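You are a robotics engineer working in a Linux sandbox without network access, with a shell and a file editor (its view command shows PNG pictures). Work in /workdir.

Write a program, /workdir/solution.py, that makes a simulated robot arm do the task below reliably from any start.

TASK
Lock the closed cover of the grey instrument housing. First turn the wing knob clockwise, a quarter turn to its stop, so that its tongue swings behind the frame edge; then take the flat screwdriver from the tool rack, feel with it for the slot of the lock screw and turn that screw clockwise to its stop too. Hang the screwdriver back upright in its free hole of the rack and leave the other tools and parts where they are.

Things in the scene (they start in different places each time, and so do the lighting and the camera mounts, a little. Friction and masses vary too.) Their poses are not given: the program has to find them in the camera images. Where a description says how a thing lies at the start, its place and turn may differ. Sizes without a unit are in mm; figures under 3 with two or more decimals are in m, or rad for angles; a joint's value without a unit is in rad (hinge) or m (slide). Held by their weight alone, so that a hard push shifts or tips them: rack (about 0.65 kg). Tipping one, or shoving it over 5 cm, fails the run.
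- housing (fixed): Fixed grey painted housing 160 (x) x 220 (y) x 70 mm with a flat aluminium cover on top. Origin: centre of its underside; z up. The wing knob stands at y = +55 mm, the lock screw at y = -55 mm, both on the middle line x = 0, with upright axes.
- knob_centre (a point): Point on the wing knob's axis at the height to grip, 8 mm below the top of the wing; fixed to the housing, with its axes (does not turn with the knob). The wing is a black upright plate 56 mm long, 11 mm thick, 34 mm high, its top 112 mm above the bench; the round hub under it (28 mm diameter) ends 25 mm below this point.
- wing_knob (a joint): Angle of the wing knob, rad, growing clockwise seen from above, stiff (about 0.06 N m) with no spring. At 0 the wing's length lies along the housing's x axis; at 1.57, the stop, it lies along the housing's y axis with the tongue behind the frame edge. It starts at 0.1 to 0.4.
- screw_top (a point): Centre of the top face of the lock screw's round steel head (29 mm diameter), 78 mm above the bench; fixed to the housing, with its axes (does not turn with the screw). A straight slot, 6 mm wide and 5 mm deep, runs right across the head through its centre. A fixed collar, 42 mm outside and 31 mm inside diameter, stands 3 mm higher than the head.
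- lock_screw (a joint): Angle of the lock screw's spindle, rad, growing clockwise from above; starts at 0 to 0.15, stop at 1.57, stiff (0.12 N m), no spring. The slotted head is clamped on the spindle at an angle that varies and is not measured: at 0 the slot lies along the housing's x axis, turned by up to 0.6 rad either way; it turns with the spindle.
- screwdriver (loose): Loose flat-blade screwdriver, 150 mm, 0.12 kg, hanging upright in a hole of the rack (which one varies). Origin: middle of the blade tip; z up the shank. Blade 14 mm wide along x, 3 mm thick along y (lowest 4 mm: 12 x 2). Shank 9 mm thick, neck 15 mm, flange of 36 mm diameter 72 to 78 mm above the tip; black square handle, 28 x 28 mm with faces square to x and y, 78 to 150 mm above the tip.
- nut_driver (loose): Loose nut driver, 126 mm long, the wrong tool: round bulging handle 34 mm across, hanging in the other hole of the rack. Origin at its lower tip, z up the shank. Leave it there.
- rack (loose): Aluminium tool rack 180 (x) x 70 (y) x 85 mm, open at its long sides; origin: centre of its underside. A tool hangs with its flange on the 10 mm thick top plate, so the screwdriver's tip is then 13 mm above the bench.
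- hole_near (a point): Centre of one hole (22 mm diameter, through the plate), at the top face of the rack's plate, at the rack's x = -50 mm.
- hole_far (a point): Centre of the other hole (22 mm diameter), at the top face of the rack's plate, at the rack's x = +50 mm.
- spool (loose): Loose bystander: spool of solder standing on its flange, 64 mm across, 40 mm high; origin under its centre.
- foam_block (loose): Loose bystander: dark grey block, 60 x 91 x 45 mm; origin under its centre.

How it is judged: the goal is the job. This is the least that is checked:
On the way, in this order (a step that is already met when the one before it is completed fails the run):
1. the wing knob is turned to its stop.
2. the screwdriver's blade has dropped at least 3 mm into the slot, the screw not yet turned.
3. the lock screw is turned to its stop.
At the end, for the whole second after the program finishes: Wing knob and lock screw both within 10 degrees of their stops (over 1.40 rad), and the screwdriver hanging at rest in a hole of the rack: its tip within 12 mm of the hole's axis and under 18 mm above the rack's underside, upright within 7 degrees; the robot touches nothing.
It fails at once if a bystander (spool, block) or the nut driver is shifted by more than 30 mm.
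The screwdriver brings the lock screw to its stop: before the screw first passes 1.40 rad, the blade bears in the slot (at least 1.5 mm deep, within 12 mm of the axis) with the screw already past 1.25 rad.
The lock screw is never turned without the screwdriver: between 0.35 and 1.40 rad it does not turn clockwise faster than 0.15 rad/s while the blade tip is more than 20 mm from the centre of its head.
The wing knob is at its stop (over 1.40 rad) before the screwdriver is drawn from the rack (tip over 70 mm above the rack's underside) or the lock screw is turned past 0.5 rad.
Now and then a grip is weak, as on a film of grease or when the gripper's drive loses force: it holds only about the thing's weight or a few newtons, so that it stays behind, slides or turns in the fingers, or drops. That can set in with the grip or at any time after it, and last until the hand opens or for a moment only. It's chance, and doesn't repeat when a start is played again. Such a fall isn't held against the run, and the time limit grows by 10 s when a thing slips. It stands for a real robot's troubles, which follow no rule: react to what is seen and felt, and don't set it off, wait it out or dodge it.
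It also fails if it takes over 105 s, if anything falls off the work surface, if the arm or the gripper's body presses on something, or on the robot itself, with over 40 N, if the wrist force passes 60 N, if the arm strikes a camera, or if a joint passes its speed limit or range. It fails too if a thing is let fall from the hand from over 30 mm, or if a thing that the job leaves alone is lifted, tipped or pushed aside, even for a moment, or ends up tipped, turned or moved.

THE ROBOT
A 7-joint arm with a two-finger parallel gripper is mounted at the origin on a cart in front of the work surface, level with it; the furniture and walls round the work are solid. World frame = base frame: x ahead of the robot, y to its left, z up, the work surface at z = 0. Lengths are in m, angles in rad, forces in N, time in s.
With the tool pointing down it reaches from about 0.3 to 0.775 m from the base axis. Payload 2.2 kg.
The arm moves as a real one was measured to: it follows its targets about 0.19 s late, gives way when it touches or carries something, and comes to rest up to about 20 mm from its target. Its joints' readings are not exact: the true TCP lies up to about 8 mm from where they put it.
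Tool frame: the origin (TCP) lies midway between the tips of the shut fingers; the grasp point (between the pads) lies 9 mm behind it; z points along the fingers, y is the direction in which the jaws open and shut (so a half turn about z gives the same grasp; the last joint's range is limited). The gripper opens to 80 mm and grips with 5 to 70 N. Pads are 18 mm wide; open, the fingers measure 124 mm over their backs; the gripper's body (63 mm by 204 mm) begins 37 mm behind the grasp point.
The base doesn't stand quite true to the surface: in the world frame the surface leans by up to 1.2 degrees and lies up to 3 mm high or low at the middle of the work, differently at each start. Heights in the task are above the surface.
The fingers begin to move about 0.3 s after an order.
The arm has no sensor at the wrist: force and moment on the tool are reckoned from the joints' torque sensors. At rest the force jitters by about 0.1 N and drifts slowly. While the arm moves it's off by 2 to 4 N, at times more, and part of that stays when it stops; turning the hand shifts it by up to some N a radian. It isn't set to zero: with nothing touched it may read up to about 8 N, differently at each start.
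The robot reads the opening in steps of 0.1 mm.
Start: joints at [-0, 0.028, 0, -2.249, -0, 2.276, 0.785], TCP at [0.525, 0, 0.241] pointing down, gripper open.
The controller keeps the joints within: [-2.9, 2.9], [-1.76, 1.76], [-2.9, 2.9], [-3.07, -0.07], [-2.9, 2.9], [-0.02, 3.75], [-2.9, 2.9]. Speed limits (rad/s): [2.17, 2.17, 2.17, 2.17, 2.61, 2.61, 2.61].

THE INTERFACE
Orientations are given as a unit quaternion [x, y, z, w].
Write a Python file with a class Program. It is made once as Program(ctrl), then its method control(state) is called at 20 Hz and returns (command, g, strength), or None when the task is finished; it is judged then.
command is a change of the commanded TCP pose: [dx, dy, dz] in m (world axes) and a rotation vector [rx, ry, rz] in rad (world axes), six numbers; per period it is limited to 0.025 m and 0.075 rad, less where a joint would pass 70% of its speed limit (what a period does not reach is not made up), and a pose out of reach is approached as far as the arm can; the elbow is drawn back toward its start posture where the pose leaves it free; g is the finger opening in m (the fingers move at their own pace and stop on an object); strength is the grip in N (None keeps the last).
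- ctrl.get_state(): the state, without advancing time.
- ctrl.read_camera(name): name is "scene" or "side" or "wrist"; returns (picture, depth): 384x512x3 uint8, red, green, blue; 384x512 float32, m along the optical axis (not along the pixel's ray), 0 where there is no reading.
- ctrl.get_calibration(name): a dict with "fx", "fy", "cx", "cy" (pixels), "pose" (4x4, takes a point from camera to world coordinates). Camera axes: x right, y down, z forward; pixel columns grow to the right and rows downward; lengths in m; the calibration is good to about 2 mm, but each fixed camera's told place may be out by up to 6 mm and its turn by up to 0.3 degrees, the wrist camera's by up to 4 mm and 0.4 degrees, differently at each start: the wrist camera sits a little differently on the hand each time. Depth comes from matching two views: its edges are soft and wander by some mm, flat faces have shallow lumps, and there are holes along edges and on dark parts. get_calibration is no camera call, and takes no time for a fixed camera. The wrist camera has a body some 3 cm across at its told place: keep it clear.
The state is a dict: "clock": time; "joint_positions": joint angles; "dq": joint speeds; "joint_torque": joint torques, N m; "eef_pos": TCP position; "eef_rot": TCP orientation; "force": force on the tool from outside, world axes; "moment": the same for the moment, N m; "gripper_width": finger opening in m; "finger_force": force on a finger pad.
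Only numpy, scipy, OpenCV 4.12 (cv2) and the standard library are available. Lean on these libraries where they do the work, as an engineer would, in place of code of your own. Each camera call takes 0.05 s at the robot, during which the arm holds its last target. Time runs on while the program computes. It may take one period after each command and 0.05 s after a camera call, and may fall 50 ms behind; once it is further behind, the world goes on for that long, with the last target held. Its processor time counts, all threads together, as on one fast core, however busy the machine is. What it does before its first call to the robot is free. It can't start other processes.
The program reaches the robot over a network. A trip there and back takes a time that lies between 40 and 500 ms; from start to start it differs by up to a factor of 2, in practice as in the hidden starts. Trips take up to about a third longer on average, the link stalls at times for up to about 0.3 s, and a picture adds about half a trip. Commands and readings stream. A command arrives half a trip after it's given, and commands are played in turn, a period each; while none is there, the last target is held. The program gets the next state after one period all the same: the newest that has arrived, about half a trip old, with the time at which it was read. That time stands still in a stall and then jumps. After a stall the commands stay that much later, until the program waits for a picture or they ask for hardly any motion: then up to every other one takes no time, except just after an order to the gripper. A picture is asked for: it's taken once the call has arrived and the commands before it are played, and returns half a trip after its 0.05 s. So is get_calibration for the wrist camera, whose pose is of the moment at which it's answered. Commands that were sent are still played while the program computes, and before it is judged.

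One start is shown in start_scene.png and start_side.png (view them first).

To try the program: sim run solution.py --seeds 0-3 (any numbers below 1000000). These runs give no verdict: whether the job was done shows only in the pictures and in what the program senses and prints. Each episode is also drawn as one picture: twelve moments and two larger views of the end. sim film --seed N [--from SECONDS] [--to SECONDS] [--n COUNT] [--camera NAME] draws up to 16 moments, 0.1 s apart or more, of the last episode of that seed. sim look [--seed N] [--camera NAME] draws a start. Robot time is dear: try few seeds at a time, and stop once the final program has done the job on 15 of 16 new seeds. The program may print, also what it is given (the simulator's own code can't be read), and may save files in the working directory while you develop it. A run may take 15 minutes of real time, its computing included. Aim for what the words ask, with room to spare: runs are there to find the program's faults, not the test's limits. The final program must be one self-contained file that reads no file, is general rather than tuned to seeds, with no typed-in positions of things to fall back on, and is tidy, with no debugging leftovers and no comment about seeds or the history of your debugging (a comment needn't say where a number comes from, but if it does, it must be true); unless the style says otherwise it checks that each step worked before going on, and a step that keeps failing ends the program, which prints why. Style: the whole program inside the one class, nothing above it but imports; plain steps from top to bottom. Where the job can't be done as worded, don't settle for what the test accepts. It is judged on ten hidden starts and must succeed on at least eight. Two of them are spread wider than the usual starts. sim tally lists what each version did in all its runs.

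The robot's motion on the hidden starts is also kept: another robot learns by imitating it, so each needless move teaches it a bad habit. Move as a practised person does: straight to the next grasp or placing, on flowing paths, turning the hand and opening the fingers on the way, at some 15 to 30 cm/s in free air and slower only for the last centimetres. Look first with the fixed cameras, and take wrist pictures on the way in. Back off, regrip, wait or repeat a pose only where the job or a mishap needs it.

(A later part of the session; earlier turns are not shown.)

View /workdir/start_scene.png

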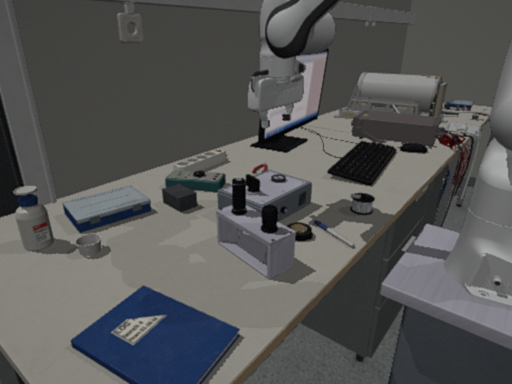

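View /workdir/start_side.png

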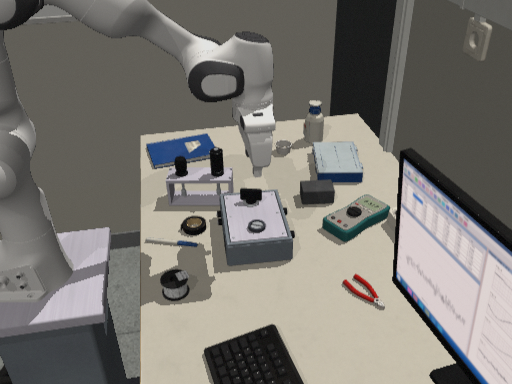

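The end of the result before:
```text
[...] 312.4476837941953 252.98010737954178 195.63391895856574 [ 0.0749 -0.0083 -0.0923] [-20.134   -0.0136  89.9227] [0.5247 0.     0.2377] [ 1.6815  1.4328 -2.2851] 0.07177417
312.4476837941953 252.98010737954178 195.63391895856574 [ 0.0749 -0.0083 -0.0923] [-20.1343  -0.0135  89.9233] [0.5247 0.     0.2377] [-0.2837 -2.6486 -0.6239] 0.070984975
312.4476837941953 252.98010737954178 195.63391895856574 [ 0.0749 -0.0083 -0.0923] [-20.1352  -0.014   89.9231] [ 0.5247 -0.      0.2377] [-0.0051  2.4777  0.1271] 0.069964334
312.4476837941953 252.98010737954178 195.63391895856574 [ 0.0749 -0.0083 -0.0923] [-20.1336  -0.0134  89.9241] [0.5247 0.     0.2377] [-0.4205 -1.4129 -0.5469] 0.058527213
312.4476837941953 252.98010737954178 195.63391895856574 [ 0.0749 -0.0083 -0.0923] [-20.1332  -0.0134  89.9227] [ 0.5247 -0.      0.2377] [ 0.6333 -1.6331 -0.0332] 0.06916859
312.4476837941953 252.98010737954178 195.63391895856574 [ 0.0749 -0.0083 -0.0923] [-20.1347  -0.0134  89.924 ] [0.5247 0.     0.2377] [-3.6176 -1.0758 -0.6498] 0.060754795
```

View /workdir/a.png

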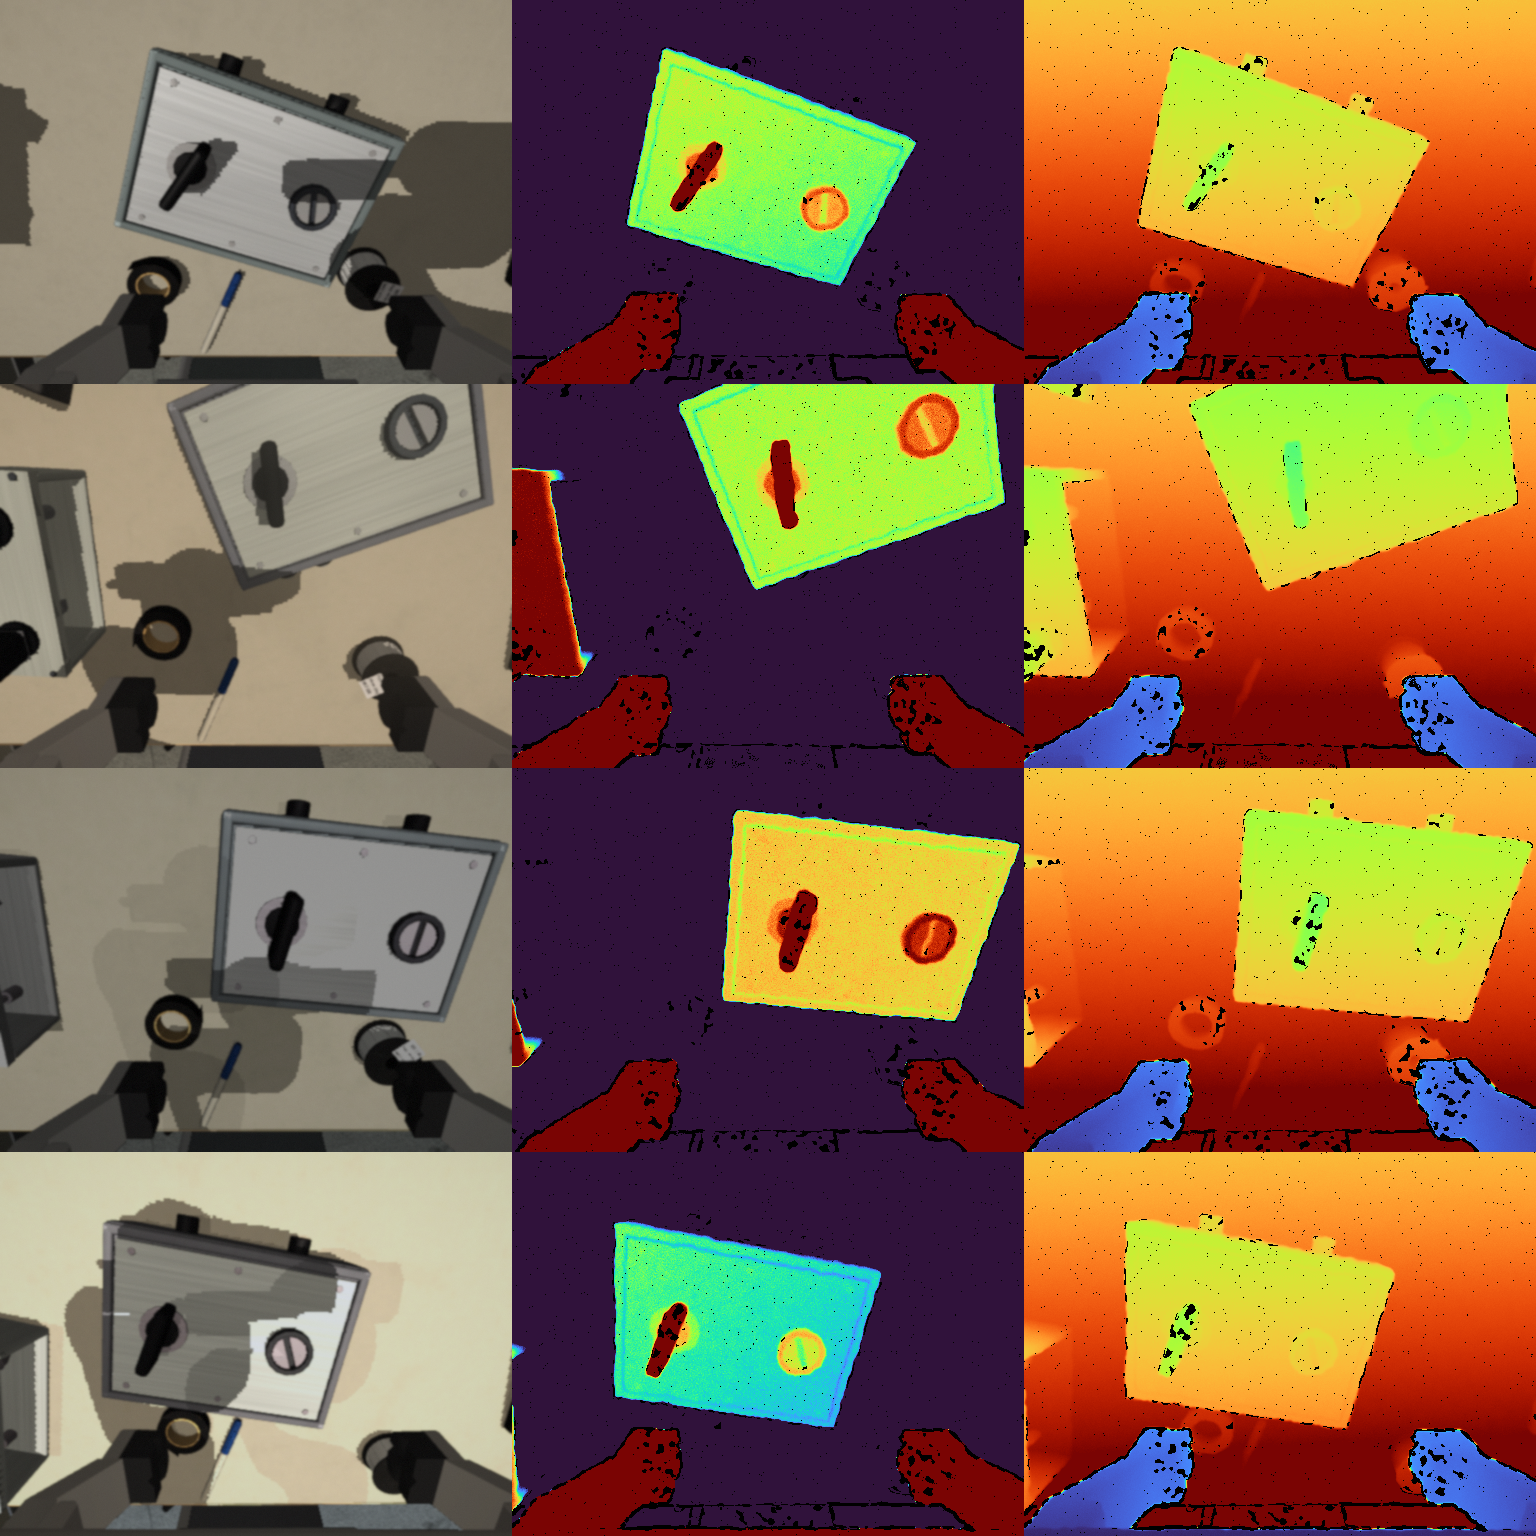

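```bash
cd /workdir; cat > v3.py <<'E'
import numpy as np,pickle,glob,cv2
from scipy.spatial.transform import Rotation as Ro
np.set_printoptions(precision=2,suppress=True,linewidth=200)
fs=sorted(glob.glob('data/cap*'))
rows=[]
for f in fs:
    d=pickle.load(open(f,'rb'))
    (im,z),c=d['wrist'];st=d['st']
    R=Ro.from_quat(st['eef_rot']).as_matrix()
    v,u=np.mgrid[:384,:512]
    P=np.stack([(u-c['cx'])/c['fx']*z,(v-c['cy'])/c['fy']*z,z],-1)@c['pose'][:3,:3].T+c['pose'][:3,3]
    T=((P-st['eef_pos'])@R)[(z>0)&(z<.15)]*1000
    r=[]
    for a,b in((1,0),(1,2),(0,2)):
        I=np.zeros((400,640 if a==1 else 300,3),'u1');w=I.shape[1]//2
        for g in range(-80,81,10):
            cv2.line(I,(w+g*4,0),(w+g*4,400),(60,60,60 if g else 200));cv2.line(I,(0,200+g*4),(640,200+g*4),(60,60,60 if g else 200))
        I[np.clip(200+T[:,b]*4,0,399).astype(int),np.clip(w+T[:,a]*4,0,2*w-1).astype(int)]=255
        r.append(I)
    rows.append(np.hstack(r))
    o=[]
    for s in(-1,1):
        F=T[(T[:,1]*s>0)&(T[:,2]>-14)]
        o+=[np.percentile(F[:,0],80),np.percentile(F[:,1]*s,15),np.percentile(F[:,2],97)]
    print(np.array(o))
cv2.imwrite('a.png',np.vstack(rows[:3]))
E
python3 v3.py
cat > dyn.py <<'E'
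import numpy as np, pickle, time
from scipy.spatial.transform import Rotation as Ro
class Program:
    def __init__(s, ctrl):
        s.c=ctrl; s.g=s.run(); s.log=[]; s.cmd=np.zeros(6); s.pics=[]
    def mv(s,d,T,hold=1.0,lin=False):
        d=np.array(d+[0]*(6-len(d)),float);n=int(T*20);t=np.linspace(0,1,n+1);u=t if lin else t*t*(3-2*t)
        for k in np.diff(u): yield d*k
        for k in range(int(hold*20)): yield d*0
    def pic(s):
        s.pics.append((s.c.read_camera('wrist'),s.c.get_calibration('wrist'),s.c.get_state()))
    def run(s):
        yield from s.mv([0],.1,.5)
        yield from s.mv([-.07,.28,.02],1.8)
        s.pic()
        yield from s.mv([0,0,-.05],.6)
        s.pic()
        yield from s.mv([.1,-.35,0],2)
        for a in range(3):
            d=[0,0,0];d[a]=.03
            yield from s.mv(d,2,.5,True)
            d[a]=-.03
            yield from s.mv(d,2,.5,True)
        yield from s.mv([0,0,0,0,0,-1.4],1.6)
        yield from s.mv([0,0,0,0,0,1.4],1.6)
        pickle.dump((s.log,s.pics),open('/workdir/data/dyn%d.pkl'%(abs(s.c.get_calibration('scene')['pose'][0][3])*1e6),'wb'))
    def control(s, st):
        s.log.append((s.cmd.copy(),st))
        d=next(s.g,None)
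        if d is None: return None
        s.cmd+=d
        return d,.08,None
E
sim run dyn.py --seeds 0-2
cat > plot.py <<'E'
import numpy as np,cv2
def plot(t,Ys,w=1600,h=220,name=''):
    I=np.full((h,w,3),255,'u1');Ys=np.array(Ys).reshape(len(t),-1);lo,hi=Ys.min(),Ys.max()+1e-9;t=np.array(t)
    X=lambda x:(x-t[0])/(t[-1]-t[0])*(w-1);Y=lambda y:h-5-(y-lo)/(hi-lo)*(h-10)
    for k in range(int(t[0])+1,int(t[-1])+1):
        cv2.line(I,(int(X(k)),0),(int(X(k)),h),(225,)*3);cv2.putText(I,str(k),(int(X(k)),h-3),0,.35,(0,0,0))
    s=10**np.floor(np.log10((hi-lo)/2));s*=5 if (hi-lo)/s>14 else 2 if (hi-lo)/s>7 else 1
    for k in np.arange(np.ceil(lo/s),hi/s)*s:
        cv2.line(I,(0,int(Y(k))),(w,int(Y(k))),(215,)*3);cv2.putText(I,'%g'%k,(0,int(Y(k))),0,.4,(0,0,0))
    for y,c in zip(Ys.T,[(0,0,255),(0,160,0),(255,0,0),(0,0,0),(200,0,200),(0,180,200),(200,200,0)]):
        cv2.polylines(I,[np.c_[X(t),Y(y)].astype('i4')],False,c,1,cv2.LINE_AA)
    cv2.putText(I,name,(60,15),0,.5,(0,0,0));I[-1]=0
    return I
E
cat > v4.py <<'E'
from plot import *
import pickle,glob
from scipy.spatial.transform import Rotation as Ro
r=[];p=[]
for i,f in enumerate(sorted(glob.glob('data/dyn*'))):
    L,pics=pickle.load(open(f,'rb'))
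    C=np.array([l[0] for l in L]);g=lambda k:np.array([l[1][k] for l in L]);t=g('clock')
    if i==0:r.append(plot(t,C[:,:3]*1e3,name='cmd'))
    if i<2:
      r.append(plot(t,(g('eef_pos')-C[:,:3]-[.525,0,.241]).clip(-.02,.02)*1e3,name='err'))
      r.append(plot(t,np.degrees((Ro.from_quat(g('eef_rot'))*(Ro.from_rotvec(C[:,3:])*Ro.from_quat([1,0,0,0])).inv()).as_rotvec()).clip(-4,4),name='rot'))
      r.append(plot(t,g('force'),name='F'))
    if i==0:r.append(plot(t,g('moment'),name='M'))
    q=[]
    for (im,z),c,st in pics:
        v,u=np.mgrid[:384,:512]
        P=np.stack([(u-c['cx'])/c['fx']*z,(v-c['cy'])/c['fy']*z,z],-1)@c['pose'][:3,:3].T+c['pose'][:3,3]
        I=cv2.applyColorMap(np.clip((P[...,2])/.18*255,0,255).astype('u1'),cv2.COLORMAP_TURBO);I[z==0]=0
        q+=[im[...,::-1],I]
    p.append(np.hstack(q))
cv2.imwrite('b.png',np.vstack(r));cv2.imwrite('c.png',np.vstack(p))
E
python3 v4.py
```

View /workdir/a.png

View /workdir/b.png

View /workdir/c.png

```text
[ 6.59 40.07 11.34  6.52 39.97  7.84]
[ 9.3  40.65 13.49  9.49 40.32 12.07]
[ 7.02 39.35 15.31  7.16 41.25  9.55]
[ 7.7  43.35 15.42  7.77 37.22  9.77]
[ 9.02 39.48 14.42  9.23 41.28 11.96]
[11.74 39.59 11.19 11.55 40.86 11.64]
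[ 9.1  41.81 11.93  9.63 38.7  10.58]
[ 9.39 40.8  15.6   9.69 40.13  9.62]
seed 0: ran (30.82 s)
  peaks (forces smoothed over 0.04 s; joint_speed as a share of its limit): {'wrist_N': 0.82, 'joint_speed': 0.49}
seed 1: ran (30.67 s)
  peaks (forces smoothed over 0.04 s; joint_speed as a share of its limit): {'wrist_N': 0.85, 'joint_speed': 0.49}
seed 2: ran (30.51 s)
  peaks (forces smoothed over 0.04 s; joint_speed as a share of its limit): {'wrist_N': 0.81, 'joint_speed': 0.49}
seed 0 drawn, picture: /workdir/pics/film_11_0.png
seed 1 drawn, picture: /workdir/pics/film_11_1.png
seed 2 drawn, picture: /workdir/pics/film_11_2.png
3 run
```

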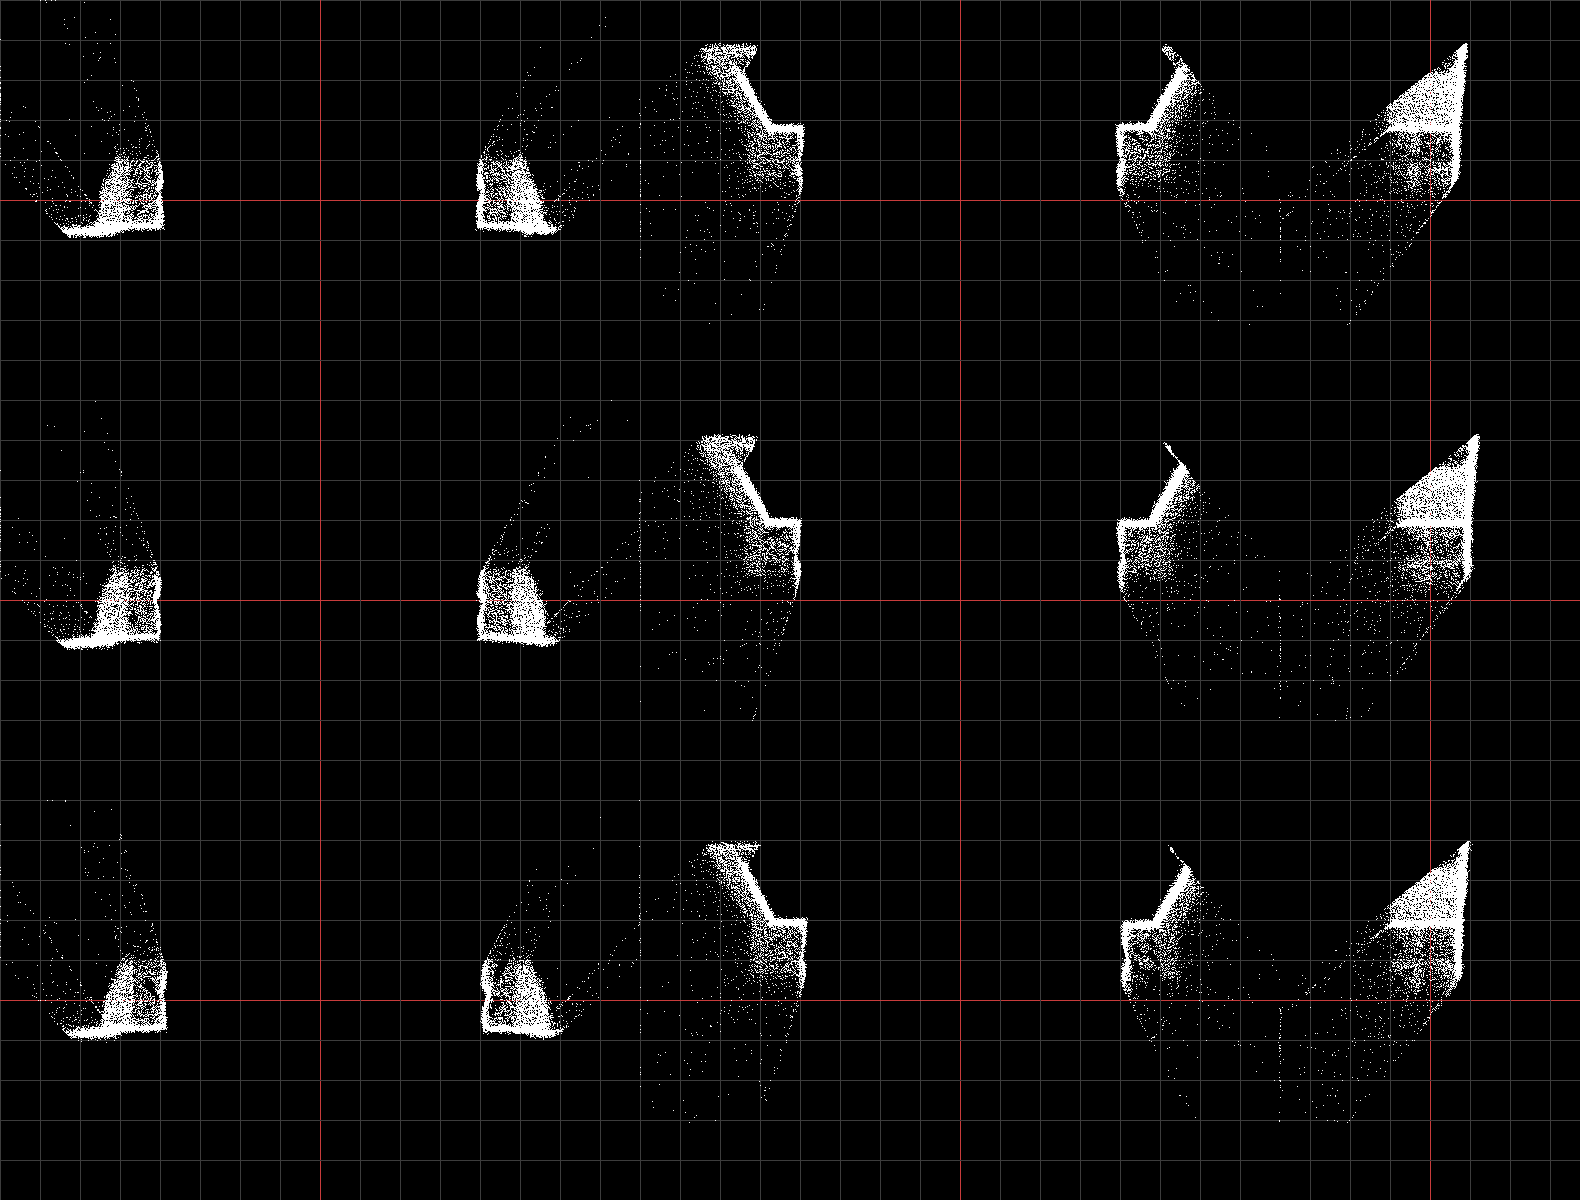

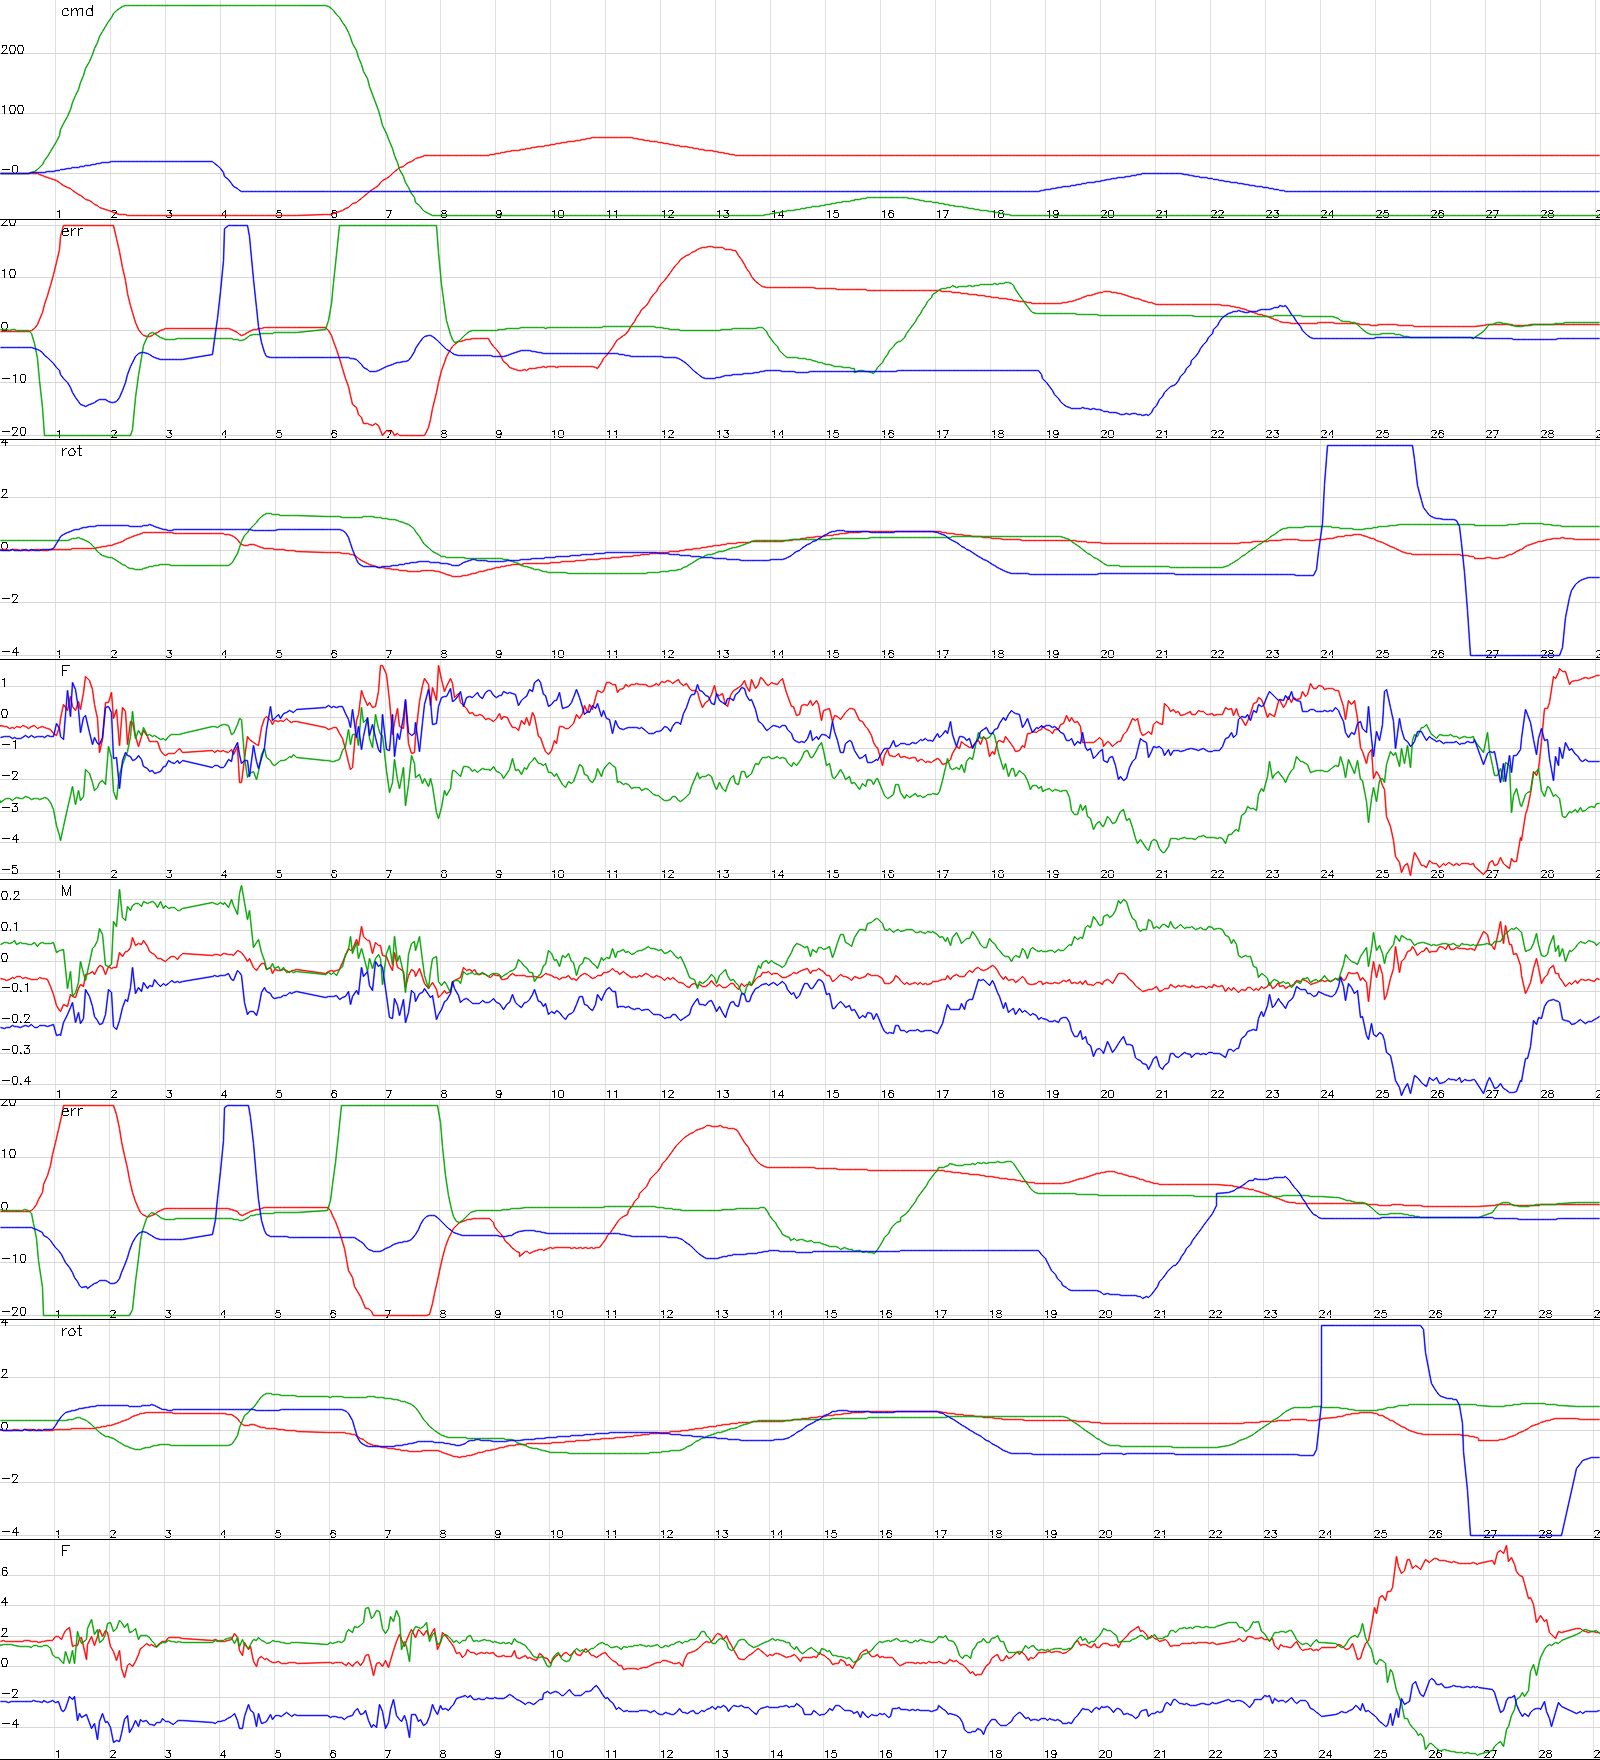

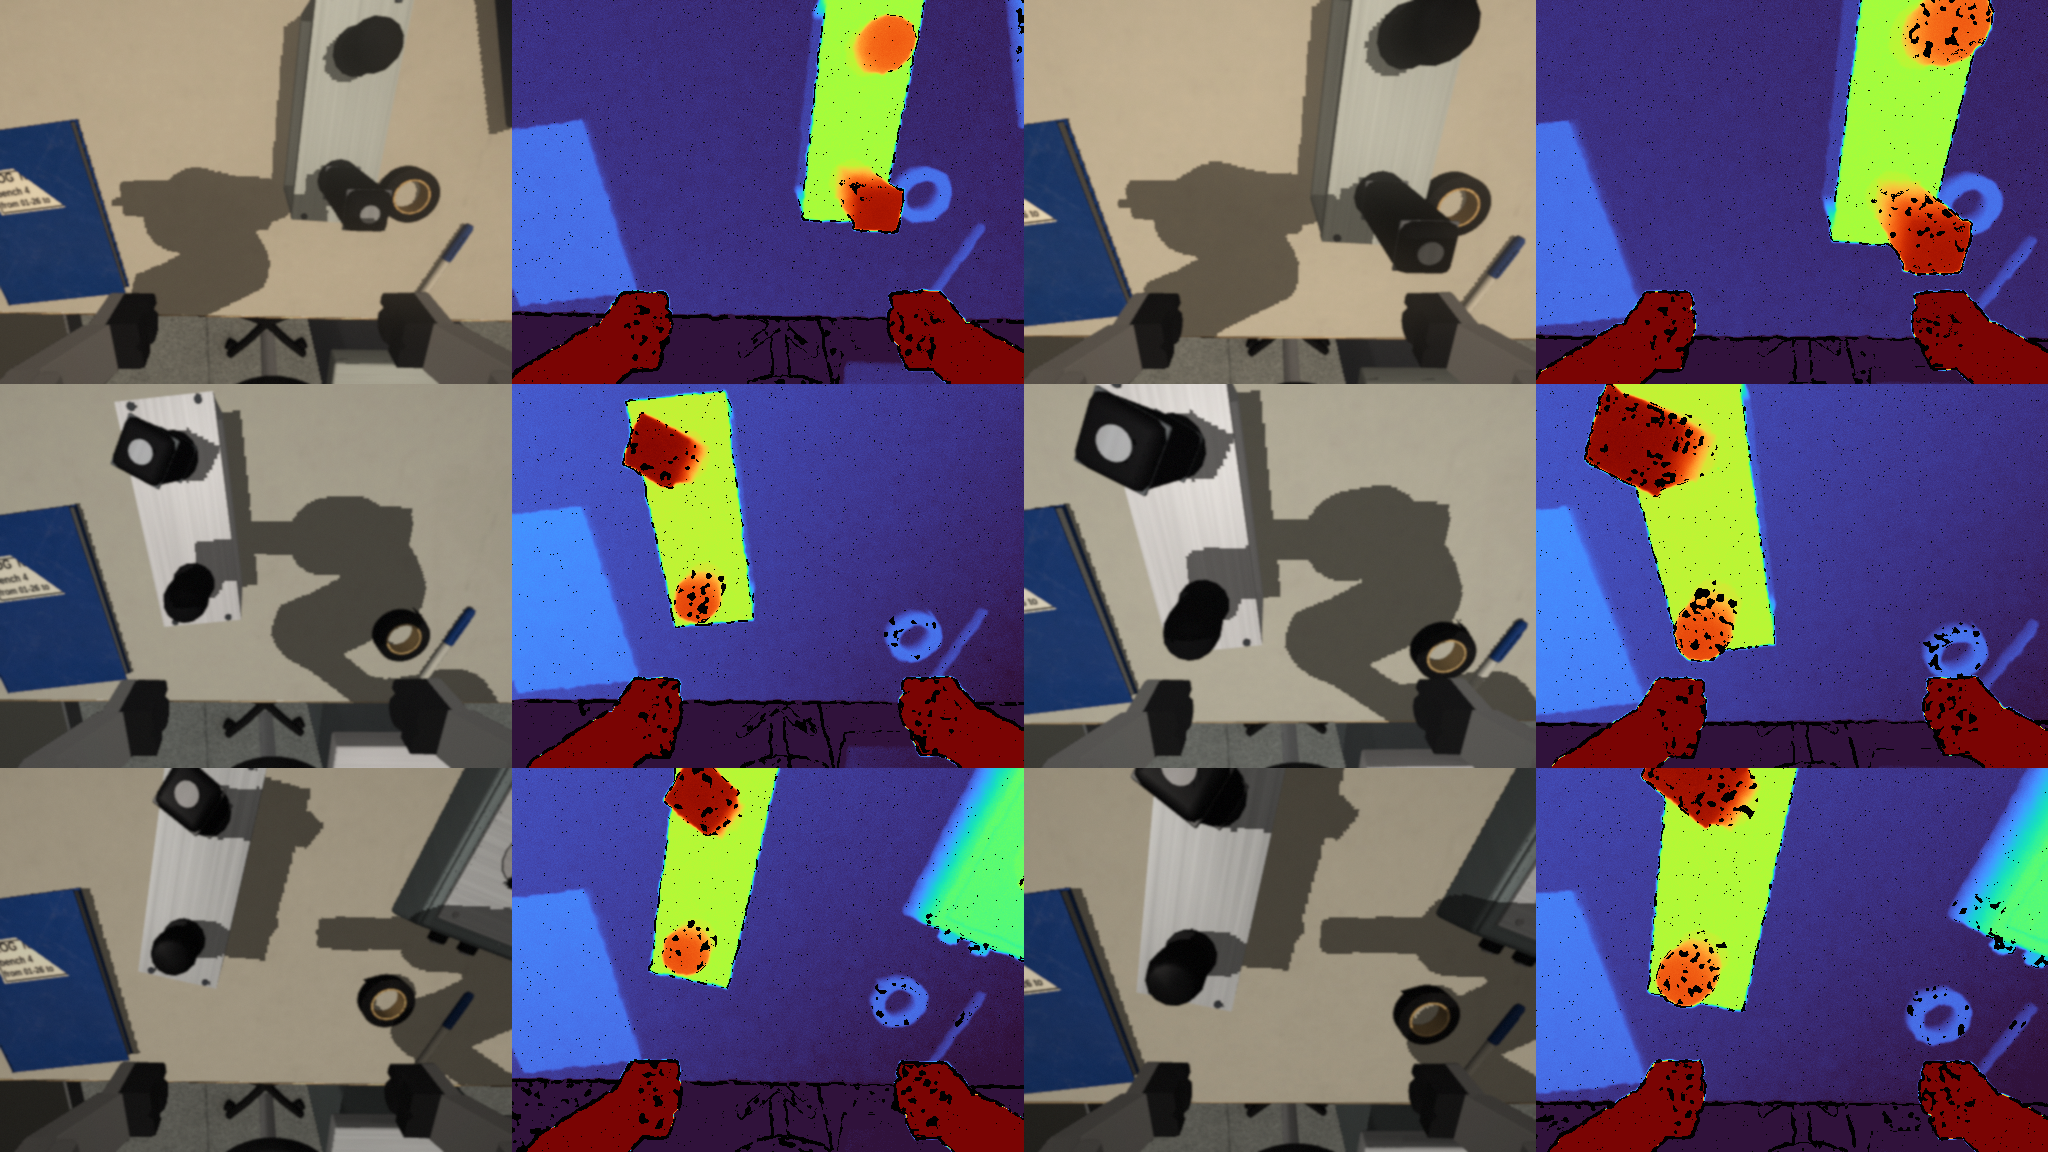

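```bash
cd /workdir; cat > dyn2.py <<'E'
import numpy as np, pickle
from scipy.spatial.transform import Rotation as Ro
class Program:
    def __init__(s, ctrl):
        s.c=ctrl; s.g=s.run(); s.log=[]
    def mv(s,d,T,hold=0.6):
        n=int(T*20);t=np.linspace(0,1,n+1);u=t*t*(3-2*t)
        for k in np.diff(u): yield d*k
        for k in range(int(hold*20)): yield d*0
    def run(s):
        r=np.random.default_rng(0);cur=np.zeros(6)
        for k in range(36):
            c=np.array([.03,-.12,0,0,0,0]) if k<12 else np.array([.03,-.12,0,0,0,-1]) if k<22 else np.array([-.07,.3,.04,0,0,0])
            n=c+r.uniform(-1,1,6)*[.025,.025,.025,.07,.07,.1]
            if k%3==2: n=np.where(np.arange(6)==r.integers(3),n,cur)
            yield from s.mv(n-cur,1.8);cur=n
        pickle.dump(s.log,open('/workdir/data/id.pkl','wb'))
    def control(s, st):
        d=next(s.g,None)
        if d is None: return None
        s.log.append((d,st))
        return d,.08,None
E
sim run dyn2.py --seeds 6; which gcc
cat > kin.py <<'E'
import numpy as np
from scipy.spatial.transform import Rotation as Ro
DH=[(0,.333,0),(0,0,-1),(0,.316,1),(.0825,0,1),(-.0825,.384,-1),(0,0,1),(.088,0,1)]
def fk(q,L=.107+.1124):
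    R=np.eye(3);p=np.zeros(3);Z=[];O=[]
    for (a,d,al),t in zip(DH,q):
        p=p+R[:,0]*a;R=R@Ro.from_euler('XZ',[al*np.pi/2,t]).as_matrix();p=p+R[:,2]*d;Z.append(R[:,2]);O.append(p)
    p=p+R[:,2]*L;R=R@Ro.from_euler('z',-np.pi/4).as_matrix();Z=np.array(Z)
    return p,R,np.vstack([np.cross(Z,p-np.array(O)).T,Z.T])
E
cat > id.py <<'E'
from kin import *;from plot import *
import pickle
L=pickle.load(open('data/id.pkl','rb'));g=lambda k:np.array([l[1][k] for l in L]);t=g('clock');Q=g('joint_positions')
print(fk(Q[0])[0],g('eef_pos')[0],fk(Q[900])[0],g('eef_pos')[900]); print((np.arange(len(t))*.05-t)[::60])
q0=np.array([0,.028,0,-2.249,0,2.276,.785])
def qc(gain):
  q=q0.copy();p,R,J=fk(q);p=np.array([.525,0,.241]);R=np.diag([1.,-1,-1]);o=[]
  for d,_ in L:
    p=p+d[:3];R=Ro.from_rotvec(d[3:]).as_matrix()@R
    for it in range(2):
        a,B,J=fk(q);Ji=np.linalg.pinv(J)
        q=q+Ji@np.r_[p-a,Ro.from_matrix(R@B.T).as_rotvec()]+(it==0)*gain*(np.eye(7)-Ji@J)@(q0-q)
    o.append(q)
  return np.array(o)
C=qc(.3);tc=np.arange(len(t))*.05
Qi=np.array([np.interp(tc,t,Q[:,j]) for j in range(7)]).T
pickle.dump((C,Qi,np.array([fk(q)[2] for q in Qi])),open('data/id2.pkl','wb'))
r=[]
for j in range(7):
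    e=(np.interp(tc-.26,tc,C[:,j])-Qi[:,j]).clip(-.04,.04)
    r.append(plot(tc,np.c_[e,np.gradient(Qi[:,j],.05).clip(-.1,.1)*.3]*1e3,w=1900,name=str(j+1)))
cv2.imwrite('a.png',np.vstack(r))
E
python3 id.py
```

View /workdir/a.png

```text
seed 6: ran (87.78 s)
  peaks (forces smoothed over 0.04 s; joint_speed as a share of its limit): {'wrist_N': 1.21, 'joint_speed': 0.33}
seed 6 drawn, picture: /workdir/pics/film_12_6.png
1 run
[ 5.24658476e-01 -3.53033370e-06  2.37501487e-01] [ 5.24659770e-01 -3.52921412e-06  2.37701482e-01] [ 0.54202771 -0.11305086  0.21073833] [ 0.54202769 -0.11305606  0.21093826]
[0.     0.0583 0.05   0.05   0.0667 0.05   0.0583 0.0667 0.05   0.0583
 0.0583 0.0583 0.05   0.05   0.0583 0.05   0.0667 0.0667 0.05   0.05
 0.0583 0.0667 0.0583 0.0583 0.05   0.05   0.05   0.05   0.0583]
which: no gcc in (/usr/local/sbin:/usr/local/bin:/usr/sbin:/usr/bin:/sbin:/bin)
```

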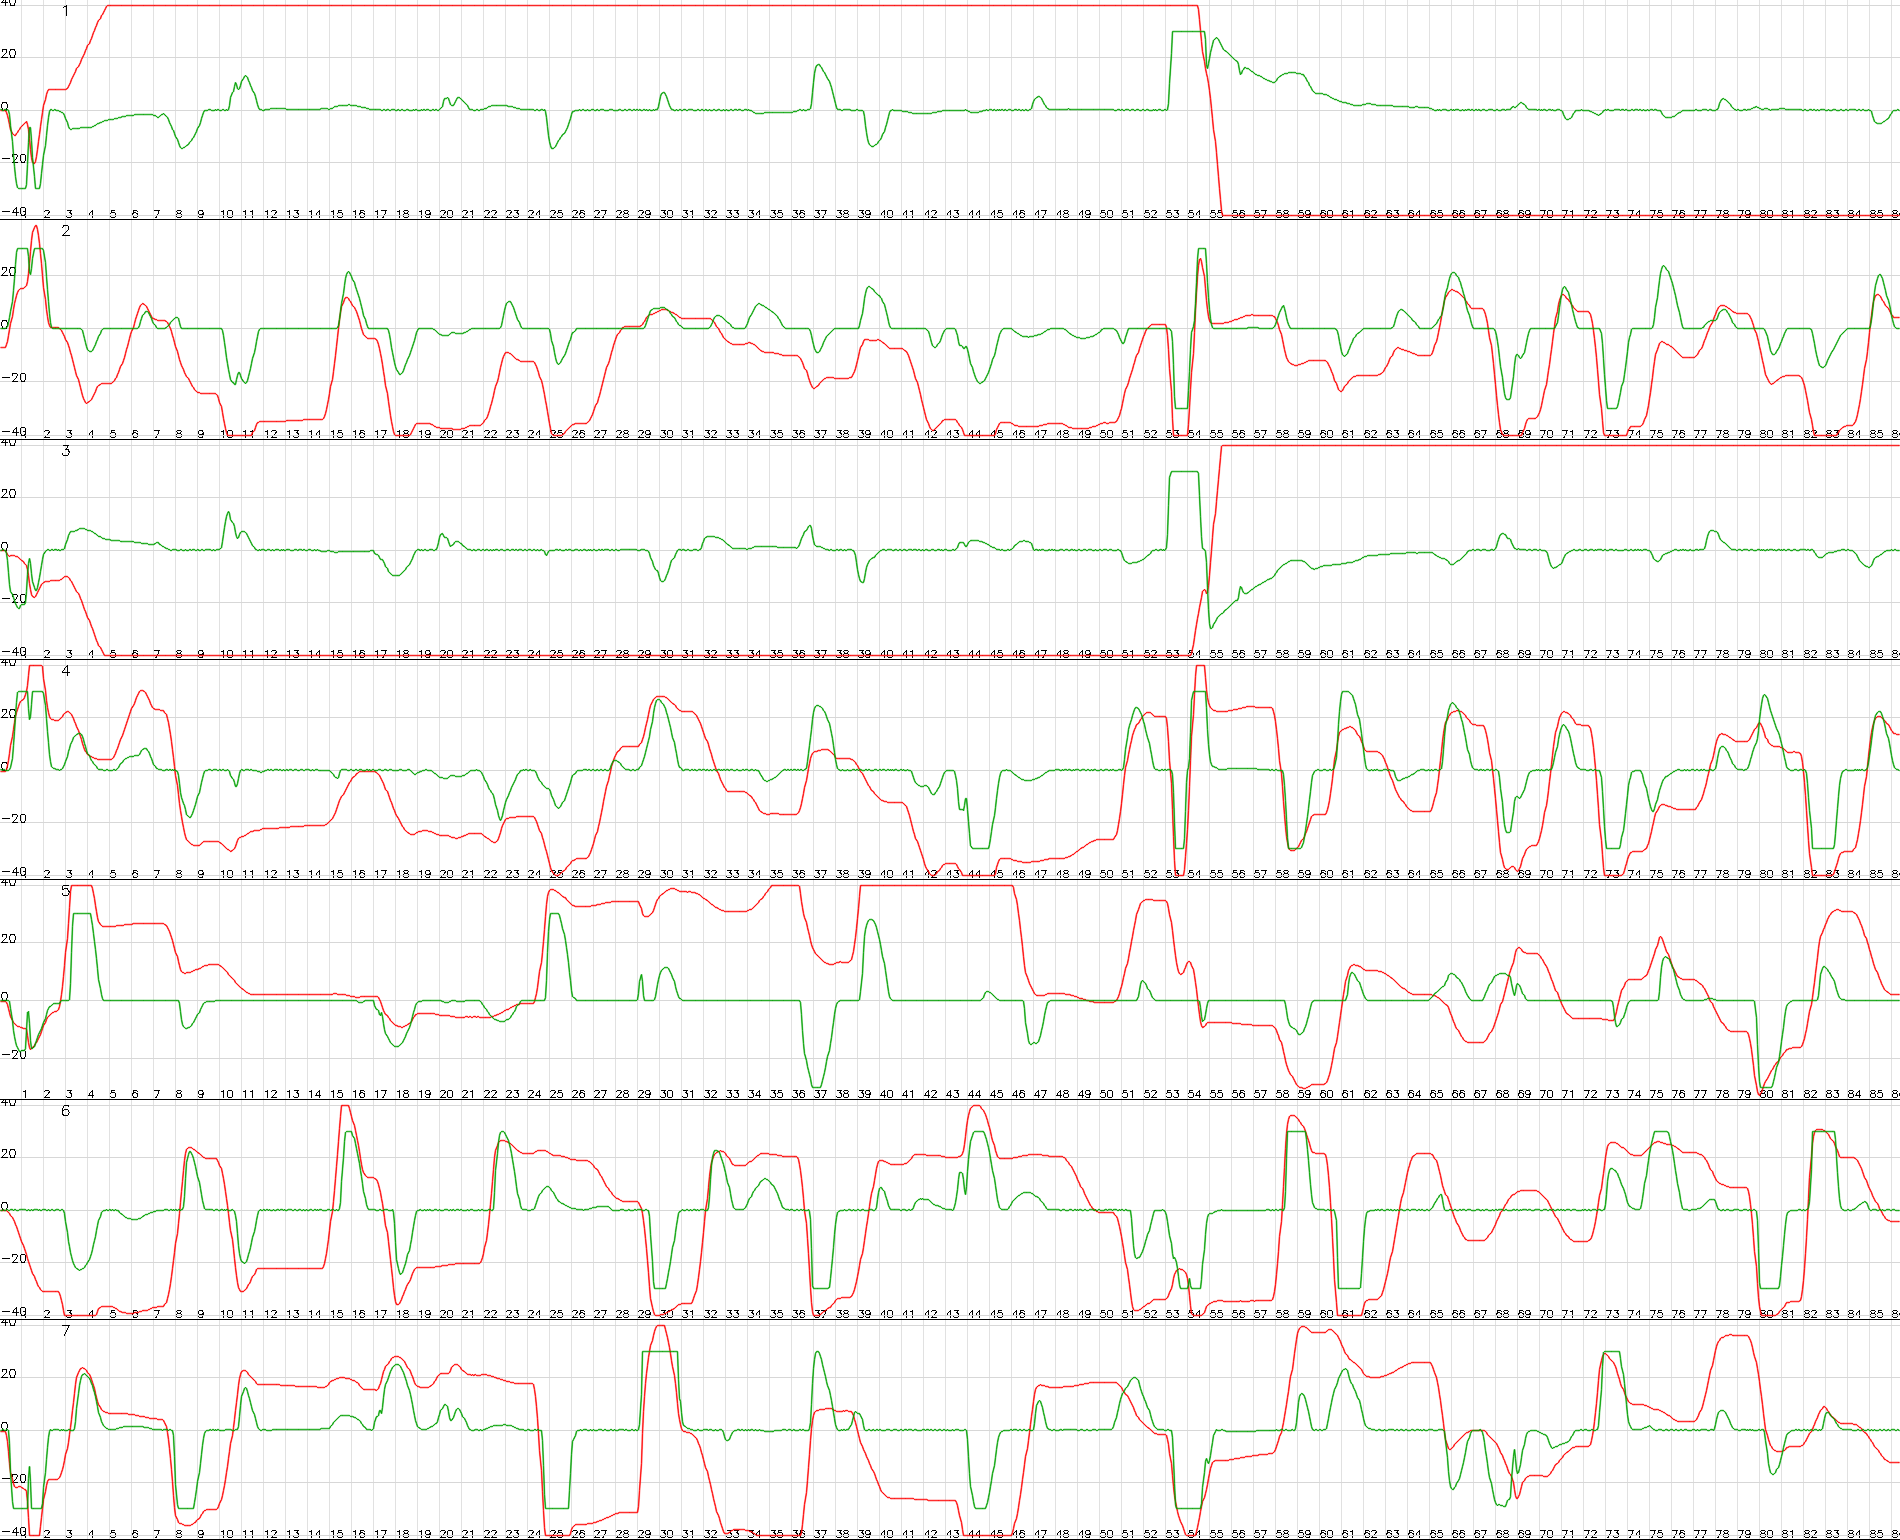

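```bash
cd /workdir; cat > id3.py <<'E'
from kin import *;from plot import *
import pickle
from scipy.optimize import least_squares
np.set_printoptions(precision=3,suppress=True,linewidth=200)
L=pickle.load(open('data/id.pkl','rb'));_,Q,Js=pickle.load(open('data/id2.pkl','rb'));tc=np.arange(len(Q))*.05
q0=np.array([0,.028,0,-2.249,0,2.276,.785])
def qc(gain):
  q=q0.copy();p,R,J=fk(q);o=[]
  for d,_ in L:
    p=p+d[:3];R=Ro.from_rotvec(d[3:]).as_matrix()@R
    for it in range(2):
        a,B,J=fk(q);Ji=np.linalg.pinv(J)
        q=q+Ji@np.r_[p-a,Ro.from_matrix(R@B.T).as_rotvec()]+(it==0)*gain*(np.eye(7)-Ji@J)[:,2]*(-q[2])
    o.append(q)
  return np.array(o)
best=None
for gn in (.03,.04,.05,.06):
    C=qc(gn);e=np.abs(np.interp(tc-.26,tc,C[:,2])-Q[:,2]).mean();print(gn,e)
    if best is None or e<best[0]:best=e,C
C=best[1]
Vt=np.einsum('nai,naj->nij',Js[:,:3],Js[:,:3]);Vr=np.einsum('nai,naj->nij',Js[:,3:],Js[:,3:])
def sim(X):
    X=np.atleast_2d(X);E=np.exp(X);n=len(X);q=np.tile(Q[0],(n,1));o=[];v=np.zeros((n,7));I=np.eye(7)
    for k in range(len(Q)):
        K=E[:,:7,None]*I+400*Vt[k]+E[:,7,None,None]*Vr[k]
        A=K*(E[:,8,None,None]+.05)
        tau=np.einsum('nij,nj->ni',K,C[max(k-3,0)]-q)+X[:,16:23]+X[:,23:24]*Js[k,2]
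        for it in range(6):
            for j in range(7):
                r=tau[:,j]-(A[:,j]*v).sum(1)+A[:,j,j]*v[:,j]
                v[:,j]=np.sign(r)*np.maximum(abs(r)-E[:,9+j],0)/A[:,j,j]
        q=q+v*.05;o.append(q)
    return np.array(o).transpose(1,0,2)
w=(np.abs(np.gradient(C,.05,axis=0)).max(1)<.2)[:,None]
def res(X):
    e=sim(X)-Q;c=np.einsum('kij,nkj->nki',Js,e)*[1,1,1,.2,.2,.2]
    return (np.concatenate([c,e*.05],2)*w*1e3).reshape(len(e),-1)
x=np.r_[np.log([40,30,50,25,35,25,10,15,.13,.8,1,.8,1,.6,.7,.4]),np.zeros(8)]
def jac(x):
    r=res(np.vstack([x,x+.01*np.eye(len(x))]));return ((r[1:]-r[0])/.01).T
s=least_squares(lambda x:res(x)[0],x,jac,loss='soft_l1',f_scale=.5,max_nfev=25);x=s.x
print('Kq',np.exp(x[:7]),'kr,T',np.exp(x[7:9]),'f',np.exp(x[9:16]),'b',x[16:])
e=np.einsum('kij,kj->ki',Js,sim(x)[0]-Q)*1e3;print(np.median(abs(e),0))
cv2.imwrite('a.png',np.vstack([plot(tc,e[:,:3].clip(-6,6)),plot(tc,e[:,3:].clip(-20,20))]))
E
time python3 id3.py
```

View /workdir/a.png

```text
0.03 0.0062510395013239675
0.04 0.009419540591400521
0.05 0.012457616426331787
0.06 0.014624311917903627
Kq [  428.99     48.034 57309.267    26.101    47.779    63.832     3.344] kr,T [5.974 0.169] f [ 1.719  1.203 81.67   1.026  0.884  1.779  0.158] b [-0.567 -1.973  4.12   2.685 -0.251  1.124 -0.011 -7.168]
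[0.49  0.599 0.553 1.334 1.168 1.022]

real	0m28.734s
user	0m40.874s
sys	0m0.213s
```

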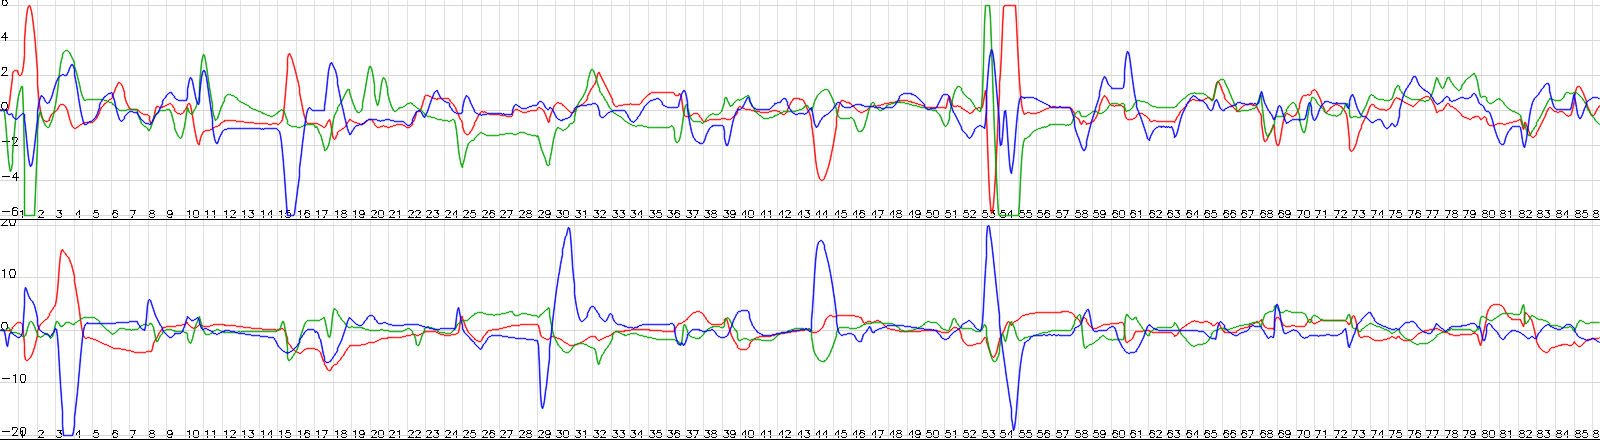

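```bash
cd /workdir; sed -i 's/(.03,.04,.05,.06)/(.024,.026,.028,.03,.033)/; s/return (np.concatenate(\[c,e\*.05\],2)\*w\*1e3).reshape(len(e),-1)/return np.hstack([(np.concatenate([c,e*.02],2)*w*1e3).reshape(len(e),-1),np.repeat((np.atleast_2d(X)-x0)*np.r_[np.ones(16),3*np.ones(7),.01],30,1)])/; s/^def jac/x0=x.copy()\ndef jac/' id3.py; python3 id3.py;  sed -i 's/400\*Vt/750*Vt/' id3.py; python3 id3.py | tail -2
```

```text
0.024 0.009459059032219178
0.026 0.008004470950743399
0.028 0.0069307841473161364
0.03 0.0062510395013239675
0.033 0.006540856886826509
Kq [251.288  42.109 563.503  26.531  42.217  56.837   5.406] kr,T [9.64  0.171] f [1.099 1.108 0.942 0.997 0.839 1.654 0.257] b [-0.355  0.086 -0.067  0.975 -0.252  0.729 -0.016 -3.355]
[0.511 0.656 0.567 1.035 1.051 0.835]
Kq [388.671  77.11  861.311  43.597  62.826 101.638   8.   ] kr,T [15.112  0.173] f [1.738 2.022 1.41  1.753 1.272 2.919 0.392] b [-0.591  0.158 -0.073  1.757 -0.391  1.316 -0.025 -6.18 ]
[0.511 0.687 0.538 1.131 1.104 0.83 ]
```

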